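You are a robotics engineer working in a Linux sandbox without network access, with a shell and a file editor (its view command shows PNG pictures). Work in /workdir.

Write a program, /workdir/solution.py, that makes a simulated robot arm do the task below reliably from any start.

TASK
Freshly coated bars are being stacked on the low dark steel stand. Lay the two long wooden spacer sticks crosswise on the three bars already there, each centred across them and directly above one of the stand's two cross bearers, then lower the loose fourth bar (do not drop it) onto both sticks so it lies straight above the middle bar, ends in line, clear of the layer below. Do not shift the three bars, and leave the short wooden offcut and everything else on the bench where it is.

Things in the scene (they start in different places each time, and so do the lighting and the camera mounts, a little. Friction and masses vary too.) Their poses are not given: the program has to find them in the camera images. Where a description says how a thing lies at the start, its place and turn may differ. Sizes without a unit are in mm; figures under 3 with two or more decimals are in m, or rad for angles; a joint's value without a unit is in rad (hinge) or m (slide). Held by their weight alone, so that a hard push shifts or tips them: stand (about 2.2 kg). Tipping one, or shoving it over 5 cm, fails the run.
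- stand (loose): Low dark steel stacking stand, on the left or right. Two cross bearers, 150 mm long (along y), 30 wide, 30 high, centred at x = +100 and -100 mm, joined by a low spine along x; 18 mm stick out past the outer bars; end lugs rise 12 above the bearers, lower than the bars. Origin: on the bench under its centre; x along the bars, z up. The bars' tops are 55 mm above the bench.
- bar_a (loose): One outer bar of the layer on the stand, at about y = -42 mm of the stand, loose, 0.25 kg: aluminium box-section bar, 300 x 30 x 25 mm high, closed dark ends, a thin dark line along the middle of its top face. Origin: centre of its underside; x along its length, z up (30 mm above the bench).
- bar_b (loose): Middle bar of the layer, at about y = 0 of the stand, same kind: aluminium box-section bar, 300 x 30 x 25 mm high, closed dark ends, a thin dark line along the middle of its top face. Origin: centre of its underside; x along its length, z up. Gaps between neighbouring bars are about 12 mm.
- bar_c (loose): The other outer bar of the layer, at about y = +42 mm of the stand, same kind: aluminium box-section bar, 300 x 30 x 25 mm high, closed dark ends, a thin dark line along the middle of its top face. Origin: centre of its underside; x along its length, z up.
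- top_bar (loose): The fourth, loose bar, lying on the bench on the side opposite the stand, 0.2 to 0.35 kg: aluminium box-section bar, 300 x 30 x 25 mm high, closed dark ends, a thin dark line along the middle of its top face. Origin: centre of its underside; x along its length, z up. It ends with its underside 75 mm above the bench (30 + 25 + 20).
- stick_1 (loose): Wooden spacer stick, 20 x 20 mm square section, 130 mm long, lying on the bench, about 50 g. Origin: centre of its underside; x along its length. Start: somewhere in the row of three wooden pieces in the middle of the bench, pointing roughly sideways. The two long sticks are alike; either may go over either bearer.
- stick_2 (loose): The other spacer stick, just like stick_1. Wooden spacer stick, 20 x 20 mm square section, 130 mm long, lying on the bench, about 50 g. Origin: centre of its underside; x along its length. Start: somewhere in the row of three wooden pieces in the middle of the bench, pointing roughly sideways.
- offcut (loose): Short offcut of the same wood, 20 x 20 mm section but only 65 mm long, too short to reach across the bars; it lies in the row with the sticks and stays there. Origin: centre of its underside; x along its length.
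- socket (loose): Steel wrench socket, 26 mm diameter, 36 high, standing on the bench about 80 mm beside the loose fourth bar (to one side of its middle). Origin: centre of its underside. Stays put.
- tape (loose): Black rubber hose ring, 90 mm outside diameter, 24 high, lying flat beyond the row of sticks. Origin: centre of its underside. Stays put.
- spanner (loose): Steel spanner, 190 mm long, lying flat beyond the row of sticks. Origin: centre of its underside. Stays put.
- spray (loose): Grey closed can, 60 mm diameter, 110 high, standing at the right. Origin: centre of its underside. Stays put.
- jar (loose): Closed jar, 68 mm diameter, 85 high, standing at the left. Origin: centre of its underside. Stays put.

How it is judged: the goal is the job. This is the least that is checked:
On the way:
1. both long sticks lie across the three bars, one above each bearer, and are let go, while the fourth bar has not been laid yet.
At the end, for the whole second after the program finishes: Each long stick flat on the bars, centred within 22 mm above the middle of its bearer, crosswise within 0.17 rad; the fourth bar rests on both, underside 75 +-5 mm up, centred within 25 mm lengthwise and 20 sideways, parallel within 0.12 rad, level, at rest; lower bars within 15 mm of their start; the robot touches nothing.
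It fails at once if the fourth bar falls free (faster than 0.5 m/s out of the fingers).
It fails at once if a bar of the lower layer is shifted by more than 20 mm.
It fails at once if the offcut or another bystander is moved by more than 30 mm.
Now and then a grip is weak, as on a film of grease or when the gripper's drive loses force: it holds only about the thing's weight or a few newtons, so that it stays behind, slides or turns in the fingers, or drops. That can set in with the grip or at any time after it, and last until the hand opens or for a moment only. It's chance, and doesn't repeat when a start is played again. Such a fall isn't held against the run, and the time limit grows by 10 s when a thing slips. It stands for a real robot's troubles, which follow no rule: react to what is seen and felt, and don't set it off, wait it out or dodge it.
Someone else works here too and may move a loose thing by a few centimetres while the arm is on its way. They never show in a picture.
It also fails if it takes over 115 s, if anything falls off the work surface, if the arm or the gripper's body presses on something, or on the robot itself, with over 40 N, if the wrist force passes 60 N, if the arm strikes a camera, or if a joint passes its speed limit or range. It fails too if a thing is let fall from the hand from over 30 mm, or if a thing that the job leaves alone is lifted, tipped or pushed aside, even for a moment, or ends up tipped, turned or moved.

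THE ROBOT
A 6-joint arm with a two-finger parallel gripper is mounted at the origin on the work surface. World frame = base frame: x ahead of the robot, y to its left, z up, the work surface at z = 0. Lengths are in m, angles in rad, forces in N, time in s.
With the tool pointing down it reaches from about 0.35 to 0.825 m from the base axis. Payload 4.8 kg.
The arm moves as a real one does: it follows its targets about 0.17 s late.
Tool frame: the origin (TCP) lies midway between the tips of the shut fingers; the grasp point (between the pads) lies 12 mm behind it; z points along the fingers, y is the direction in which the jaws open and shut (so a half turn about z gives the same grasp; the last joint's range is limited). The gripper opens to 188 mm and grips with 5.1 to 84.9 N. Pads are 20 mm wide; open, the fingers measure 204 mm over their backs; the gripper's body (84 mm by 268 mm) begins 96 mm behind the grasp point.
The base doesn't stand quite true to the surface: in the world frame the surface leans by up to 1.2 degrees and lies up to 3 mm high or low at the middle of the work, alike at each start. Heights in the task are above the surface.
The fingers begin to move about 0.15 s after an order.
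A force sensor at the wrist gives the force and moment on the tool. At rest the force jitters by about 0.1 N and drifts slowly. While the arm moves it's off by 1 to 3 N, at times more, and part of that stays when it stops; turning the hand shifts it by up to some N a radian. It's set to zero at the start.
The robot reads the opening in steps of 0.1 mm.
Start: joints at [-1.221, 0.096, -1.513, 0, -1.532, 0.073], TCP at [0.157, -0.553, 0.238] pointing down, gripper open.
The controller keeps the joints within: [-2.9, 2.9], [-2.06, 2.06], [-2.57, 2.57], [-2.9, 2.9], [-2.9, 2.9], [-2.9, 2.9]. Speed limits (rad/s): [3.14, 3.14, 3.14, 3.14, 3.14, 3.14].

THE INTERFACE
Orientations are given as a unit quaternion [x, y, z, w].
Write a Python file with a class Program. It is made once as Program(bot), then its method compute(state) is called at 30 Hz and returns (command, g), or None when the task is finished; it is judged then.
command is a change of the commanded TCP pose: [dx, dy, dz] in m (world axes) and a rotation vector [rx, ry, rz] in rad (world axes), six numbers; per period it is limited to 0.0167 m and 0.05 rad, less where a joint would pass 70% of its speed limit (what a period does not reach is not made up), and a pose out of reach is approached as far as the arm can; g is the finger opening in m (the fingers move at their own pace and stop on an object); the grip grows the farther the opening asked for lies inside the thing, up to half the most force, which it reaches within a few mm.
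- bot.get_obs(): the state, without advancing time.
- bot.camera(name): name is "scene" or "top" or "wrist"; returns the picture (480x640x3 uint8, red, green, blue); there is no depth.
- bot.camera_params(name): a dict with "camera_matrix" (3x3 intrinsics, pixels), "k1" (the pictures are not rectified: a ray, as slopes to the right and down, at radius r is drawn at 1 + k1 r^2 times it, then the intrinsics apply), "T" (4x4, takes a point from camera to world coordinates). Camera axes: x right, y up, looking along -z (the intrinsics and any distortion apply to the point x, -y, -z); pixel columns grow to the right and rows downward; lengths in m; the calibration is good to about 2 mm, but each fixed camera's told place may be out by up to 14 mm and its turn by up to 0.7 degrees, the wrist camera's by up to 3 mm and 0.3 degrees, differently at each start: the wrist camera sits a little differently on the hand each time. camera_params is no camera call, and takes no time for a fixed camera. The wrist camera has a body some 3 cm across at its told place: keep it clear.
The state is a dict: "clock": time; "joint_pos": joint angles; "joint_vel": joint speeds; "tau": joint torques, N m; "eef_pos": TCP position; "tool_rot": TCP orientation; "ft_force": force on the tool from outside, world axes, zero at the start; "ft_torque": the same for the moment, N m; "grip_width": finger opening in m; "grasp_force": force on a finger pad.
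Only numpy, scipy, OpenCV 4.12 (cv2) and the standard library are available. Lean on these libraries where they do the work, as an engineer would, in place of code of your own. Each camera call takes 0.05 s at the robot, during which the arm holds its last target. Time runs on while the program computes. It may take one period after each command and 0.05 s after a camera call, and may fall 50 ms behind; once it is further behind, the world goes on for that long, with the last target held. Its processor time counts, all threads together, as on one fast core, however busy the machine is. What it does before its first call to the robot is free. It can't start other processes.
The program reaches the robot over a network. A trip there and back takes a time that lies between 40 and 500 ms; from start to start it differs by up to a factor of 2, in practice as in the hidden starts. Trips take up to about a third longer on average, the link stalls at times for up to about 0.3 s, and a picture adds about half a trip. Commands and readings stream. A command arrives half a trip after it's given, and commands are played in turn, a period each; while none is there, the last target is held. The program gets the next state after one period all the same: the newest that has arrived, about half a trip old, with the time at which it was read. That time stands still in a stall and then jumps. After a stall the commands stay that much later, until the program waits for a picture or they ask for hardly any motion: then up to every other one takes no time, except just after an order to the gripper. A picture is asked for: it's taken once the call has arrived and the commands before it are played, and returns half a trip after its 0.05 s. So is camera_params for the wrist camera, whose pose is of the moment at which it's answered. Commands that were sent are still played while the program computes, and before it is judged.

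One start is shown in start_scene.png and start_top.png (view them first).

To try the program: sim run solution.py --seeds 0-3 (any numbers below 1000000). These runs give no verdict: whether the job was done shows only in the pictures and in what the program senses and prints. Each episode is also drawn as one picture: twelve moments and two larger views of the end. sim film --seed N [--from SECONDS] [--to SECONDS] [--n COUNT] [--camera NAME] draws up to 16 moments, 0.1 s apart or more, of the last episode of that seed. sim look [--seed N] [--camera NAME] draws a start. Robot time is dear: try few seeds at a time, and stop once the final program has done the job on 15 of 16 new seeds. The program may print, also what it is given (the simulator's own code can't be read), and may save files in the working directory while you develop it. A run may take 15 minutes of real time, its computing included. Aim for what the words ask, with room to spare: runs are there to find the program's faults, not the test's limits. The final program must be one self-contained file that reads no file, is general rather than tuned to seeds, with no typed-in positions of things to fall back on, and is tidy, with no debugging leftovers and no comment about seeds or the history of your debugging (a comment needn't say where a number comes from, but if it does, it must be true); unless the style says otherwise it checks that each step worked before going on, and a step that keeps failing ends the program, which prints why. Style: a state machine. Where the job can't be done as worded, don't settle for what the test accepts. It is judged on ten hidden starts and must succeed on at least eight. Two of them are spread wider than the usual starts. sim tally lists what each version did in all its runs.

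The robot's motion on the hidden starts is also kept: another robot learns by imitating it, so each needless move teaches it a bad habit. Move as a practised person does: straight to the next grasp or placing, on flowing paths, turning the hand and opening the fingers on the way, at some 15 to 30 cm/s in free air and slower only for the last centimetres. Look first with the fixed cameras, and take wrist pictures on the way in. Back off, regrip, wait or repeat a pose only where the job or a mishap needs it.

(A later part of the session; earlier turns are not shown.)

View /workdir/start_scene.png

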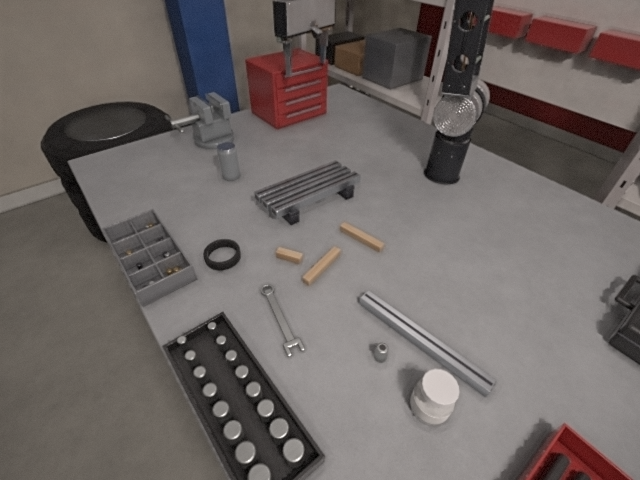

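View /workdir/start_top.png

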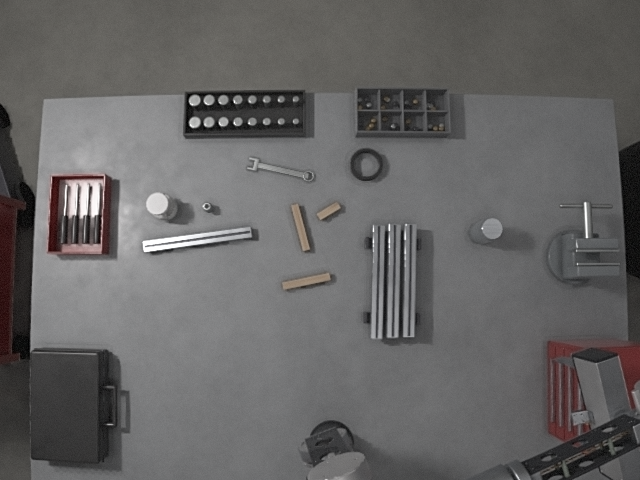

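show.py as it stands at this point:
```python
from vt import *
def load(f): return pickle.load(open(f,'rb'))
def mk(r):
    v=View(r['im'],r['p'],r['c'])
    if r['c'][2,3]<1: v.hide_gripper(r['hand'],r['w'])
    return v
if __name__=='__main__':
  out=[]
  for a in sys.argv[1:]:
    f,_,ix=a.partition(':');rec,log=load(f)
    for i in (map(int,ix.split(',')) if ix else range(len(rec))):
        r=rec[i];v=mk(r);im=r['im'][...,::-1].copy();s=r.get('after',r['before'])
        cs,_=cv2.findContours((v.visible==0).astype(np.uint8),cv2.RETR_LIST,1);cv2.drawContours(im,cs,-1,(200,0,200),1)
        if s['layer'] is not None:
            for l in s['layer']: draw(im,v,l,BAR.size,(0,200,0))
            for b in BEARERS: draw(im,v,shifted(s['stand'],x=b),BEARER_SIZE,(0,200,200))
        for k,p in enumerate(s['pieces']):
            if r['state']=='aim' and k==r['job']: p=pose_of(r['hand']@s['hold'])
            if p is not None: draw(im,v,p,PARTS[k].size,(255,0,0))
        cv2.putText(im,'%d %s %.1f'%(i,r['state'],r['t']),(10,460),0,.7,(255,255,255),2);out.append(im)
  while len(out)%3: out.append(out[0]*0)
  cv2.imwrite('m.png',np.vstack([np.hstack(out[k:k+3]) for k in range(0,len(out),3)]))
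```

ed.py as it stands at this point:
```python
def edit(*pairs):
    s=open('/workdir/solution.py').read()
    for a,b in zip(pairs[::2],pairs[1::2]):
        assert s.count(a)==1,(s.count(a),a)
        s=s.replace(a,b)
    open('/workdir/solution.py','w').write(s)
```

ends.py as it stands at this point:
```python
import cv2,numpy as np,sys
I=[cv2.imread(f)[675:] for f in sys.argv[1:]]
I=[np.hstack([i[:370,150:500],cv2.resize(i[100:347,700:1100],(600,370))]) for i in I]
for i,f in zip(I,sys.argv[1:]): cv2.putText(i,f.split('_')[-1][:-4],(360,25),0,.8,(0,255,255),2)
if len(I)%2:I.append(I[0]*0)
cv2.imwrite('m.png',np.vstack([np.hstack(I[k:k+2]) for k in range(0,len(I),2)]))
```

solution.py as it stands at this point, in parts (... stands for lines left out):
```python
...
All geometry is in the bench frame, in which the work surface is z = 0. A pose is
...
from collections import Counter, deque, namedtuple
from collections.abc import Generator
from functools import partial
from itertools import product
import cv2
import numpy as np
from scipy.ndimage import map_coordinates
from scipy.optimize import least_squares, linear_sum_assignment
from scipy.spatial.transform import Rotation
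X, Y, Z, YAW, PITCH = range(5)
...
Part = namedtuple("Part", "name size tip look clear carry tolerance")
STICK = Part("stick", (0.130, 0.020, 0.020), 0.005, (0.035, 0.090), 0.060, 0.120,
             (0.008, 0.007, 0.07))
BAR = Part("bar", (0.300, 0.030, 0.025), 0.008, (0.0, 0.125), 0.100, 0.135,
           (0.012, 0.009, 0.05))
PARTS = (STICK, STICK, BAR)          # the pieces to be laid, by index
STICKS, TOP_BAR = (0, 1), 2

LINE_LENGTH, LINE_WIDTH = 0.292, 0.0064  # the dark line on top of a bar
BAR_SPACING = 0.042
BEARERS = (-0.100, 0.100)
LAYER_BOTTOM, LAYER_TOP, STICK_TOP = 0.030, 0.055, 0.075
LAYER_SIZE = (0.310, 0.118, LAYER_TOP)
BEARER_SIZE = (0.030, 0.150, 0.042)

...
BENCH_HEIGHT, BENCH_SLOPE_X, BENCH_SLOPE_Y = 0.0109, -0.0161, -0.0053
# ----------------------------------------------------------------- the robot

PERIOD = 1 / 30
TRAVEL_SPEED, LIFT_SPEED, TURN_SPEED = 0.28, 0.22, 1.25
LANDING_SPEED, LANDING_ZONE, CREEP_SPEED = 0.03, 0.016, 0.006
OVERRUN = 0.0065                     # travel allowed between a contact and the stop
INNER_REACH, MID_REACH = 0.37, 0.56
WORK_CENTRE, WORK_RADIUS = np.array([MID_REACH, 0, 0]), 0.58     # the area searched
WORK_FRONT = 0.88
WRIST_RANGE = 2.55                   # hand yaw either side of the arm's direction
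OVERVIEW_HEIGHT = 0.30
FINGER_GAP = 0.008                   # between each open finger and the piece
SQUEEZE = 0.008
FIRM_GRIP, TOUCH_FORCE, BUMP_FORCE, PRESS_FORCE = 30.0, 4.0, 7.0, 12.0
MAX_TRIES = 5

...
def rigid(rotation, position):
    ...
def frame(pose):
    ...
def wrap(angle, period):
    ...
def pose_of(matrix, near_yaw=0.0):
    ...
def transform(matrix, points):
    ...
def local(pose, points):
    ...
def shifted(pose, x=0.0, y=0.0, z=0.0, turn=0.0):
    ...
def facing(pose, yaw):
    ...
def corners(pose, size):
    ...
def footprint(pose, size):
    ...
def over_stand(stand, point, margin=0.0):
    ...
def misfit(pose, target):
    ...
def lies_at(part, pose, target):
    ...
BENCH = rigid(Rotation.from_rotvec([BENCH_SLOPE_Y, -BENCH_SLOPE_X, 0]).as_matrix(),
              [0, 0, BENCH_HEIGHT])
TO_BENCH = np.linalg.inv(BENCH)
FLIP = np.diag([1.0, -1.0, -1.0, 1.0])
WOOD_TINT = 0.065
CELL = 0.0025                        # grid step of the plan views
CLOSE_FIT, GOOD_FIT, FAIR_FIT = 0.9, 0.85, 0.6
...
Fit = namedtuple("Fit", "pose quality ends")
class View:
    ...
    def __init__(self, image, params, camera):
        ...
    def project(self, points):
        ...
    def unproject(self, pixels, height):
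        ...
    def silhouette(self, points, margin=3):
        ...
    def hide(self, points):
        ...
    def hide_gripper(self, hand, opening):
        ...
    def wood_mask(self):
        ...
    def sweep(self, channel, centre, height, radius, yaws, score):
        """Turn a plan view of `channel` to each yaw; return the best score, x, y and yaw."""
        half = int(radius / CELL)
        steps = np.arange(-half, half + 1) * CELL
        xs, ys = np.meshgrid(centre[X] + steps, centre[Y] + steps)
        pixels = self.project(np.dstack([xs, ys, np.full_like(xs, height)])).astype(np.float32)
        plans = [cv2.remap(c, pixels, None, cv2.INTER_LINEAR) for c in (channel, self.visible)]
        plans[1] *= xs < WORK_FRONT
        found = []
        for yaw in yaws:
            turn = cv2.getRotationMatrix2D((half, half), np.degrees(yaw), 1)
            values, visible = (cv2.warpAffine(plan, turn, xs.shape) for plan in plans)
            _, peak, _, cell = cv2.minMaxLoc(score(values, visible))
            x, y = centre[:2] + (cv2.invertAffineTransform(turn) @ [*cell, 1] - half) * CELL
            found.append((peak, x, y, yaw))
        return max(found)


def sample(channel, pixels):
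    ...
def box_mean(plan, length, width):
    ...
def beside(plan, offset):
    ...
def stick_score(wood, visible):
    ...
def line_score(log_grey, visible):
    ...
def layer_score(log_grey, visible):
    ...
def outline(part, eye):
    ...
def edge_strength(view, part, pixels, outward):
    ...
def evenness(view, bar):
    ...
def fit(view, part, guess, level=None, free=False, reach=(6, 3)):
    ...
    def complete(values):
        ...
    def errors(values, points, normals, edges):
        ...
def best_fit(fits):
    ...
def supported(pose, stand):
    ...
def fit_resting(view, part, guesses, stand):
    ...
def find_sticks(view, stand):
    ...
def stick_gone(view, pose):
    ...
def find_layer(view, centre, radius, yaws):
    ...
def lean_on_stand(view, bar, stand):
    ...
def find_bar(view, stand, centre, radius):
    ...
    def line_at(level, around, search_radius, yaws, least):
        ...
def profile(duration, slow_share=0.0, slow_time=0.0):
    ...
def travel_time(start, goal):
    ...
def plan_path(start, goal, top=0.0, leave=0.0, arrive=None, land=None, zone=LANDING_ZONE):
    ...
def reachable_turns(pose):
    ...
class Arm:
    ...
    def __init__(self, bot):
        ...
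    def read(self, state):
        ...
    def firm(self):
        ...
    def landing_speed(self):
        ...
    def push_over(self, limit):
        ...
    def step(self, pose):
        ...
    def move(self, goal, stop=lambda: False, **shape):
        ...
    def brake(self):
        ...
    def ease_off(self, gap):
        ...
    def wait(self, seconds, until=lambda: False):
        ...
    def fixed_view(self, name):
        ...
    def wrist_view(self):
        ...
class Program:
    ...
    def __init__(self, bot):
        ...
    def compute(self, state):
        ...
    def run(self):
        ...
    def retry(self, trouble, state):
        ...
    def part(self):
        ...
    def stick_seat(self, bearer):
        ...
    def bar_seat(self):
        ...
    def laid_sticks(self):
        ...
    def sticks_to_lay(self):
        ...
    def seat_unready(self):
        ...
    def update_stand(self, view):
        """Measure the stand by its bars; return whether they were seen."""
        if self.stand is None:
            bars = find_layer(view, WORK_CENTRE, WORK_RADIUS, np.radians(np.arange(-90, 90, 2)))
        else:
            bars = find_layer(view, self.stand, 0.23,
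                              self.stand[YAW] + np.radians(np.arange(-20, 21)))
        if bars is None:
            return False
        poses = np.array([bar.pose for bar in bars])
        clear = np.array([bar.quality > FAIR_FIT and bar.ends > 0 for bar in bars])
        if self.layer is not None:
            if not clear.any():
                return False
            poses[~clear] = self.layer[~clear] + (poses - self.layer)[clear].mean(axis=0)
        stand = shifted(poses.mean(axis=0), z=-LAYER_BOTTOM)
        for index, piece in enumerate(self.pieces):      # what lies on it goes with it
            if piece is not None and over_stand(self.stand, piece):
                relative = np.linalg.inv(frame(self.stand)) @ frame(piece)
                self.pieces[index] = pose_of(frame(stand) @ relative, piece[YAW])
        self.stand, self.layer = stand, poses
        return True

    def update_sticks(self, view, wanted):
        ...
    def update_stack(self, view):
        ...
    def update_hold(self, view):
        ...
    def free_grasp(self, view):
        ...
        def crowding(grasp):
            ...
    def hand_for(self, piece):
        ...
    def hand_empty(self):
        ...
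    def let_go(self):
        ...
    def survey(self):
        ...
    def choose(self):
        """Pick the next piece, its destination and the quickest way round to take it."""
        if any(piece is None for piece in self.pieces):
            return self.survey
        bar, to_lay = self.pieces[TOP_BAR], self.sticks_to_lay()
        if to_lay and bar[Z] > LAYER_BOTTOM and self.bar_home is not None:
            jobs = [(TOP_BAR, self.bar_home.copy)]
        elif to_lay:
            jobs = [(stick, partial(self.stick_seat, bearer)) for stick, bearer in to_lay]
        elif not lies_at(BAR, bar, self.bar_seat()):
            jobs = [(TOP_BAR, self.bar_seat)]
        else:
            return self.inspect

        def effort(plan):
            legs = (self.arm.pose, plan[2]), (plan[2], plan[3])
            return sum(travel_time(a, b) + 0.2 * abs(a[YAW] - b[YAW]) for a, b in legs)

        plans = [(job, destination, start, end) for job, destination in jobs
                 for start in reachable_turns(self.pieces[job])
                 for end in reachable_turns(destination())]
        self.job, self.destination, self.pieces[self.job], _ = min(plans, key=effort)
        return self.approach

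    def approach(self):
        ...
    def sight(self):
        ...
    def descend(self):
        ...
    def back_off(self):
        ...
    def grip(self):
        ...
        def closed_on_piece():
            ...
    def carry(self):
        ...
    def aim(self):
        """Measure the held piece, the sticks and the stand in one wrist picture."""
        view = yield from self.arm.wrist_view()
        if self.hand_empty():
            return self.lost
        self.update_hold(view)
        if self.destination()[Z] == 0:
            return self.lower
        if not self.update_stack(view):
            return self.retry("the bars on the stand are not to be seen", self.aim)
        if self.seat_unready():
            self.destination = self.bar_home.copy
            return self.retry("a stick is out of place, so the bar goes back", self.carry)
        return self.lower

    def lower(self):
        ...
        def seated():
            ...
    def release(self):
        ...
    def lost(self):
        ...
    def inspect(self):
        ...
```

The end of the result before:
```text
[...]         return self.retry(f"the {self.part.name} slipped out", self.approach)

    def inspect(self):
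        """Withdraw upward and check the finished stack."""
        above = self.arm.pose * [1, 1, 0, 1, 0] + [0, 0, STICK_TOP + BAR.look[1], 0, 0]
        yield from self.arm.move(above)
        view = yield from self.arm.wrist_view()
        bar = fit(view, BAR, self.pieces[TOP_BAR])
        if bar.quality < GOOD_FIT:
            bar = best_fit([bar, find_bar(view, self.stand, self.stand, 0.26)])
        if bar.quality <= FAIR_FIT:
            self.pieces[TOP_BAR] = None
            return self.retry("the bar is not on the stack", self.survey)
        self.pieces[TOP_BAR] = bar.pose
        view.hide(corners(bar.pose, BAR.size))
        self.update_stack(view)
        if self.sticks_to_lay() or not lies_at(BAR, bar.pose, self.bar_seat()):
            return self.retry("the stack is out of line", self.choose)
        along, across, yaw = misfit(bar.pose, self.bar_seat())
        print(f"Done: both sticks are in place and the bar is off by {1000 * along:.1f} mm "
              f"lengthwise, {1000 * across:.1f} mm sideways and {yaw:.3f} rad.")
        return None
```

```bash
cd /workdir; cat > t2.py <<'E'
from show import *
import glob
r=load('d/run_17970647121.pkl')[0][0];v=mk(r);st=r['after']['stand']
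print(find_bar(v,st,WORK_CENTRE,WORK_RADIUS));v.hide(corners(st,LAYER_SIZE))
print(v.sweep(v.log_grey,WORK_CENTRE,.025,WORK_RADIUS,st[3]+np.radians(np.arange(0,180,2)),line_score))
g=np.array([.478,.42,0,2.03,0]);print(v.sweep(v.log_grey,g,.025,.2,st[3]+np.radians(np.arange(0,180,2)),line_score));x=fit(v,BAR,g);print(x,evenness(v,x.pose))
cv2.imwrite('m.png',cv2.resize(r['im'][100:400,0:400,::-1],None,fx=3,fy=3))
E
python3 t2.py
```

View /workdir/m.png

```text
Fit(pose=array([ 0.1227, -0.5752,  0.    , -0.0091,  0.    ]), quality=np.float64(0.4475971929206204), ends=np.int64(2))
(0.9249923825263977, np.float64(0.13230790173912665), np.float64(-0.5767187088045709), np.float64(0.004007747086765129))
(0.9049608707427979, np.float64(0.4792358287943569), np.float64(0.4401177217196938), np.float64(2.0285896794001874))
Fit(pose=array([0.4833, 0.4304, 0.    , 2.0268, 0.    ]), quality=np.float64(0.853824032007351), ends=np.int64(1)) 0.9133284
```

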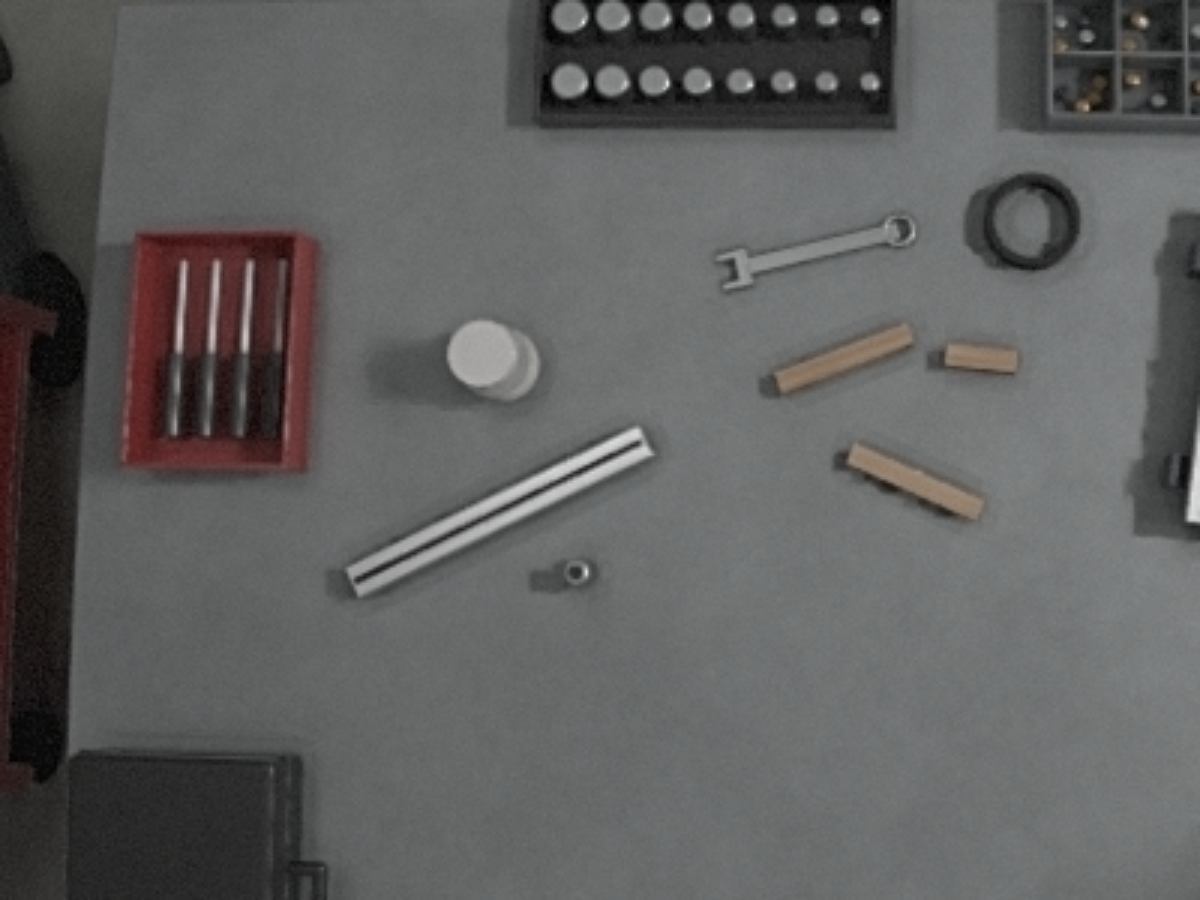

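```bash
cd /workdir; python3 - <<'E'
from ed import edit
edit("0.58     # the area searched\nWORK_FRONT = 0.88\n","0.62     # the area searched\nWORK_BACK, WORK_FRONT = 0.15, 0.88\n",
"plans[1] *= xs < WORK_FRONT","plans[1] *= (xs > WORK_BACK) & (xs < WORK_FRONT)",
"        clear = np.array([bar.quality > FAIR_FIT and","        least = max(FAIR_FIT, best_fit(bars).quality - 0.2)\n        clear = np.array([bar.quality > least and",
'''        if not self.update_stack(view):
''','''        if not self.update_stack(view):
            yield from self.arm.move(self.arm.pose + [0, 0, 0.04, 0, 0])     # a wider view
''',
'''            jobs = [(stick, partial(self.stick_seat, bearer)) for stick, bearer in to_lay]
''','''            in_the_way = [pair for pair in to_lay if self.pieces[pair[0]][Z] > 0]
            jobs = [(stick, partial(self.stick_seat, bearer))
                    for stick, bearer in in_the_way or to_lay]
''',"0.292, 0.0064  # the","0.292, 0.0064      # the")
E
python3 vt.py 0 48 | sed 's/array(\[0., 0.\])/S/g' | awk '{print}' | cut -c1-90; sim run solution.py --seeds 100-107 | tee o1.txt; python3 ends.py $(grep -o 'pics/film.*png' o1.txt)
```

View /workdir/m.png

```text
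0 [0.98 0.98 0.98] [S, S] 0.15 2 [ 0.2887 -0.6304  0.      0.0659  0.    ] [0.51 0.04 0.47
1 [0.9  0.88 0.87] [S, S] 0.89 2 [0.533  0.3766 0.     1.8045 0.    ] [0.49 0.04 0.51]
2 [0.93 0.94 0.95] [S, S] 0.87 2 [ 0.4672 -0.3047  0.      0.259   0.    ] [0.48 0.04 0.48
3 [0.95 0.97 0.98] [S, S] 0.9 2 [0.5956 0.2811 0.     2.452  0.    ] [0.51 0.04 0.33]
4 [0.89 0.92 0.89] [S, S] 0.91 2 [ 0.599  -0.3585  0.      0.648   0.    ] [0.41 0.04 0.41
5 [0.94 0.93 0.92] [S, S] 0.96 2 [0.5061 0.2778 0.     1.7121 0.    ] [0.43 0.05 0.43]
6 [0.97 0.94 0.94] [S, S] 0.95 2 [ 0.5584 -0.2618  0.      0.1406  0.    ] [0.47 0.04 0.47
7 [0.98 0.97 0.97] [S, S] 0.13 1 [ 0.3165  0.5885  0.     -0.0341  0.    ] [0.48 0.04 0.45
8 [0.97 0.97 0.98] [S, S] 0.28 1 [0.7295 0.6377 0.     3.0999 0.    ] [0.39 0.06 0.36]
9 [0.93 0.88 0.9 ] [S, S] 0.89 2 [0.5211 0.2688 0.     0.1537 0.    ] [0.46 0.04 0.49]
10 [0.94 0.9  0.94] [S, S] 0.84 1 [ 0.5693 -0.3322  0.      1.4154  0.    ] [0.51 0.04 0.5
11 [0.89 0.87 0.88] [S, S] 0.89 1 [ 0.4118 -0.1735  0.      2.2919  0.    ] [0.5  0.04 0.4
12 [0.93 0.95 0.89] [S, S] 0.97 2 [0.4895 0.4289 0.     2.0128 0.    ] [0.55 0.05 0.52]
13 [0.95 0.88 0.87] [S, S] 0.87 1 [0.5386 0.3744 0.     2.0108 0.    ] [0.53 0.04 0.51]
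14 [0.96 0.91 0.95] [S, S] 0.94 2 [0.4595 0.2288 0.     2.9932 0.    ] [0.5  0.05 0.48]
15 [0.88 0.89 0.87] [S, S] 0.88 2 [ 0.4955 -0.321   0.      1.4158  0.    ] [0.48 0.04 0.4
16 [0.96 0.95 0.94] [S, S] 0.86 1 [0.4647 0.3108 0.     0.7055 0.    ] [0.45 0.05 0.51]
17 [0.98 0.98 0.98] [S, S] 0.95 2 [ 0.491  -0.202   0.      0.0751  0.    ] [0.55 0.04 0.5
18 [0.9  0.91 0.93] [S, S] 0.89 2 [0.6066 0.2872 0.     0.5966 0.    ] [0.51 0.04 0.54]
19 [0.87 0.91 0.92] [S, S] 0.9 2 [0.5016 0.4046 0.     1.3954 0.    ] [0.52 0.04 0.49]
20 [0.87 0.92 0.88] [S, S] 0.15 1 [0.2804 0.6304 0.     0.0008 0.    ] [0.5  0.04 0.54]
21 [0.97 0.97 0.98] [S, S] 0.9 2 [ 0.4046 -0.282   0.      2.0276  0.    ] [0.53 0.04 0.49
22 [0.98 0.97 0.98] [S, S] 0.15 1 [0.4846 0.6184 0.     3.1238 0.    ] [0.5  0.04 0.48]
23 [0.92 0.9  0.89] [S, S] 0.85 1 [ 0.4985 -0.2582  0.      0.0812  0.    ] [0.51 0.04 0.4
24 [0.95 0.95 0.95] [S, S] 0.89 2 [0.4398 0.3339 0.     0.8368 0.    ] [0.53 0.04 0.48]
25 [0.88 0.87 0.86] [S, S] 0.86 1 [ 0.5776 -0.3188  0.      1.8169  0.    ] [0.52 0.04 0.5
26 [0.83 0.87 0.87] [S, S] 0.85 1 [ 0.5632 -0.3167  0.      1.3498  0.    ] [0.52 0.05 0.5
27 [0.87 0.92 0.91] [S, S] 0.91 2 [0.601  0.243  0.     0.6272 0.    ] [0.46 0.05 0.47]
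28 [0.86 0.87 0.89] [S, S] 0.87 1 [ 0.4059 -0.2253  0.     -0.1086  0.    ] [0.51 0.04 0.5
29 [0.97 0.94 0.95] [S, S] 0.99 2 [ 0.4132 -0.1901  0.      1.0841  0.    ] [0.49 0.04 0.4
30 [0.99 0.96 0.87] [S, S] 0.97 2 [ 0.5517 -0.2751  0.      0.2171  0.    ] [0.47 0.05 0.4
31 [0.88 0.88 0.89] [S, S] 0.92 2 [0.6102 0.236  0.     2.3967 0.    ] [0.47 0.04 0.43]
32 [0.98 0.98 0.98] [S, S] 0.98 2 [0.6072 0.391  0.     2.6893 0.    ] [0.49 0.04 0.51]
33 [0.97 0.98 0.94] [S, S] 0.99 2 [0.5607 0.274  0.     2.1702 0.    ] [0.51 0.04 0.45]
34 [0.91 0.87 0.87] [S, S] 0.83 1 [ 0.5362 -0.3168  0.      2.7282  0.    ] [0.46 0.04 0.4
35 [0.99 0.98 0.98] [S, S] 0.12 1 [ 0.3695 -0.6212  0.      3.1781  0.    ] [0.5  0.04 0.5
36 [0.98 0.97 0.97] [S, S] 0.17 1 [ 0.3968 -0.6134  0.     -0.0577  0.    ] [0.53 0.04 0.4
37 [0.97 0.96 0.96] [S, S] 0.98 2 [0.5655 0.2326 0.     3.2081 0.    ] [0.48 0.04 0.46]
38 [0.96 0.96 0.93] [S, S] 0.92 2 [ 0.4776 -0.3545  0.      1.8015  0.    ] [0.46 0.04 0.5
39 [0.84 0.89 0.84] [S, S] 0.87 1 [0.4696 0.2222 0.     0.9102 0.    ] [0.56 0.04 0.49]
40 [0.91 0.91 0.94] [S, S] 0.93 2 [0.5701 0.2084 0.     0.6423 0.    ] [0.49 0.04 0.5 ]
41 [0.98 0.98 0.98] [S, S] 0.99 2 [ 0.5015 -0.2861  0.      0.4318  0.    ] [0.5  0.04 0.5
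42 [0.99 0.98 0.98] [S, S] 0.18 1 [ 0.3785 -0.5917  0.      3.2341  0.    ] [0.49 0.04 0.5
43 [0.97 0.98 0.97] [S, S] 0.1 1 [ 0.3016 -0.6156  0.      3.1212  0.    ] [0.49 0.05 0.5 
44 [0.93 0.93 0.94] [S, S] 0.94 2 [ 0.4763 -0.2878  0.      0.5153  0.    ] [0.51 0.04 0.4
45 [0.98 0.98 0.97] [S, S] 0.11 1 [ 0.3018 -0.6131  0.      3.1472  0.    ] [0.5  0.04 0.4
46 [0.93 0.91 0.94] [S, S] 0.95 2 [ 0.6753 -0.302   0.      2.9892  0.    ] [0.52 0.04 0.5
47 [0.97 0.98 0.96] [S, S] 0.99 2 [ 0.5618 -0.2638  0.      2.3901  0.    ] [0.5  0.06 0.4
seed 100: ran (39.03 s, 1.61 s of it while the program computed)
  peaks (forces smoothed over 0.04 s; joint_speed as a share of its limit): {'wrist_N': 9.0, 'joint_speed': 0.43}
  printed:
    0.1 s: no free bar is to be seen lying line up; trying again.
    Done: both sticks are in place and the bar is off by -1.0 mm lengthwise, -1.1 mm sideways and -0.005 rad.
seed 101: ran (33.1 s, 0.95 s of it while the program computed)
  peaks (forces smoothed over 0.04 s; joint_speed as a share of its limit): {'wrist_N': 9.49, 'joint_speed': 0.37}
  printed:
    Done: both sticks are in place and the bar is off by 1.6 mm lengthwise, 1.5 mm sideways and -0.001 rad.
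seed 102: ran (34.29 s, 0.96 s of it while the program computed)
  peaks (forces smoothed over 0.04 s; joint_speed as a share of its limit): {'wrist_N': 10.75, 'joint_speed': 0.54}; upsets: ['stick_1 was moved 26 mm at 3.9 s']
  printed:
    Done: both sticks are in place and the bar is off by -1.6 mm lengthwise, -2.3 mm sideways and -0.001 rad.
seed 103: ran (42.36 s, 1.68 s of it while the program computed)
  peaks (forces smoothed over 0.04 s; joint_speed as a share of its limit): {'wrist_N': 9.06, 'joint_speed': 0.3}; upsets: ['stick_1 was moved 18 mm at 6.9 s']
  printed:
    0.1 s: no free bar is to be seen lying line up; trying again.
    Done: both sticks are in place and the bar is off by 0.7 mm lengthwise, 0.2 mm sideways and 0.002 rad.
seed 104: ran (39.48 s, 1.4 s of it while the program computed)
  peaks (forces smoothed over 0.04 s; joint_speed as a share of its limit): {'wrist_N': 8.73, 'joint_speed': 0.35}
  printed:
    0.1 s: no free bar is to be seen lying line up; trying again.
    Done: both sticks are in place and the bar is off by -0.2 mm lengthwise, -1.0 mm sideways and -0.001 rad.
seed 105: ran (37.31 s, 1.54 s of it while the program computed)
  peaks (forces smoothed over 0.04 s; joint_speed as a share of its limit): {'wrist_N': 9.56, 'joint_speed': 0.53}; upsets: ['stick_1 was moved 29 mm at 6.3 s']
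  printed:
    0.1 s: no free bar is to be seen lying line up; trying again.
    Done: both sticks are in place and the bar is off by -1.1 mm lengthwise, -0.5 mm sideways and 0.001 rad.
seed 106: ran (42.44 s, 1.01 s of it while the program computed)
  peaks (forces smoothed over 0.04 s; joint_speed as a share of its limit): {'wrist_N': 9.41, 'joint_speed': 0.47}
  printed:
    7.1 s: the stick slipped out; trying again.
    20.2 s: the stick slipped out; trying again.
    Done: both sticks are in place and the bar is off by 2.3 mm lengthwise, -0.0 mm sideways and 0.001 rad.
seed 107: ran (35.28 s, 1.05 s of it while the program computed)
  peaks (forces smoothed over 0.04 s; joint_speed as a share of its limit): {'wrist_N': 12.02, 'joint_speed': 0.33}
  printed:
    Done: both sticks are in place and the bar is off by -1.9 mm lengthwise, -1.4 mm sideways and -0.002 rad.
seed 100 drawn, picture: /workdir/pics/film_26_100.png
seed 101 drawn, picture: /workdir/pics/film_26_101.png
seed 102 drawn, picture: /workdir/pics/film_26_102.png
seed 103 drawn, picture: /workdir/pics/film_26_103.png
seed 104 drawn, picture: /workdir/pics/film_26_104.png
seed 105 drawn, picture: /workdir/pics/film_26_105.png
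seed 106 drawn, picture: /workdir/pics/film_26_106.png
seed 107 drawn, picture: /workdir/pics/film_26_107.png
8 run
```

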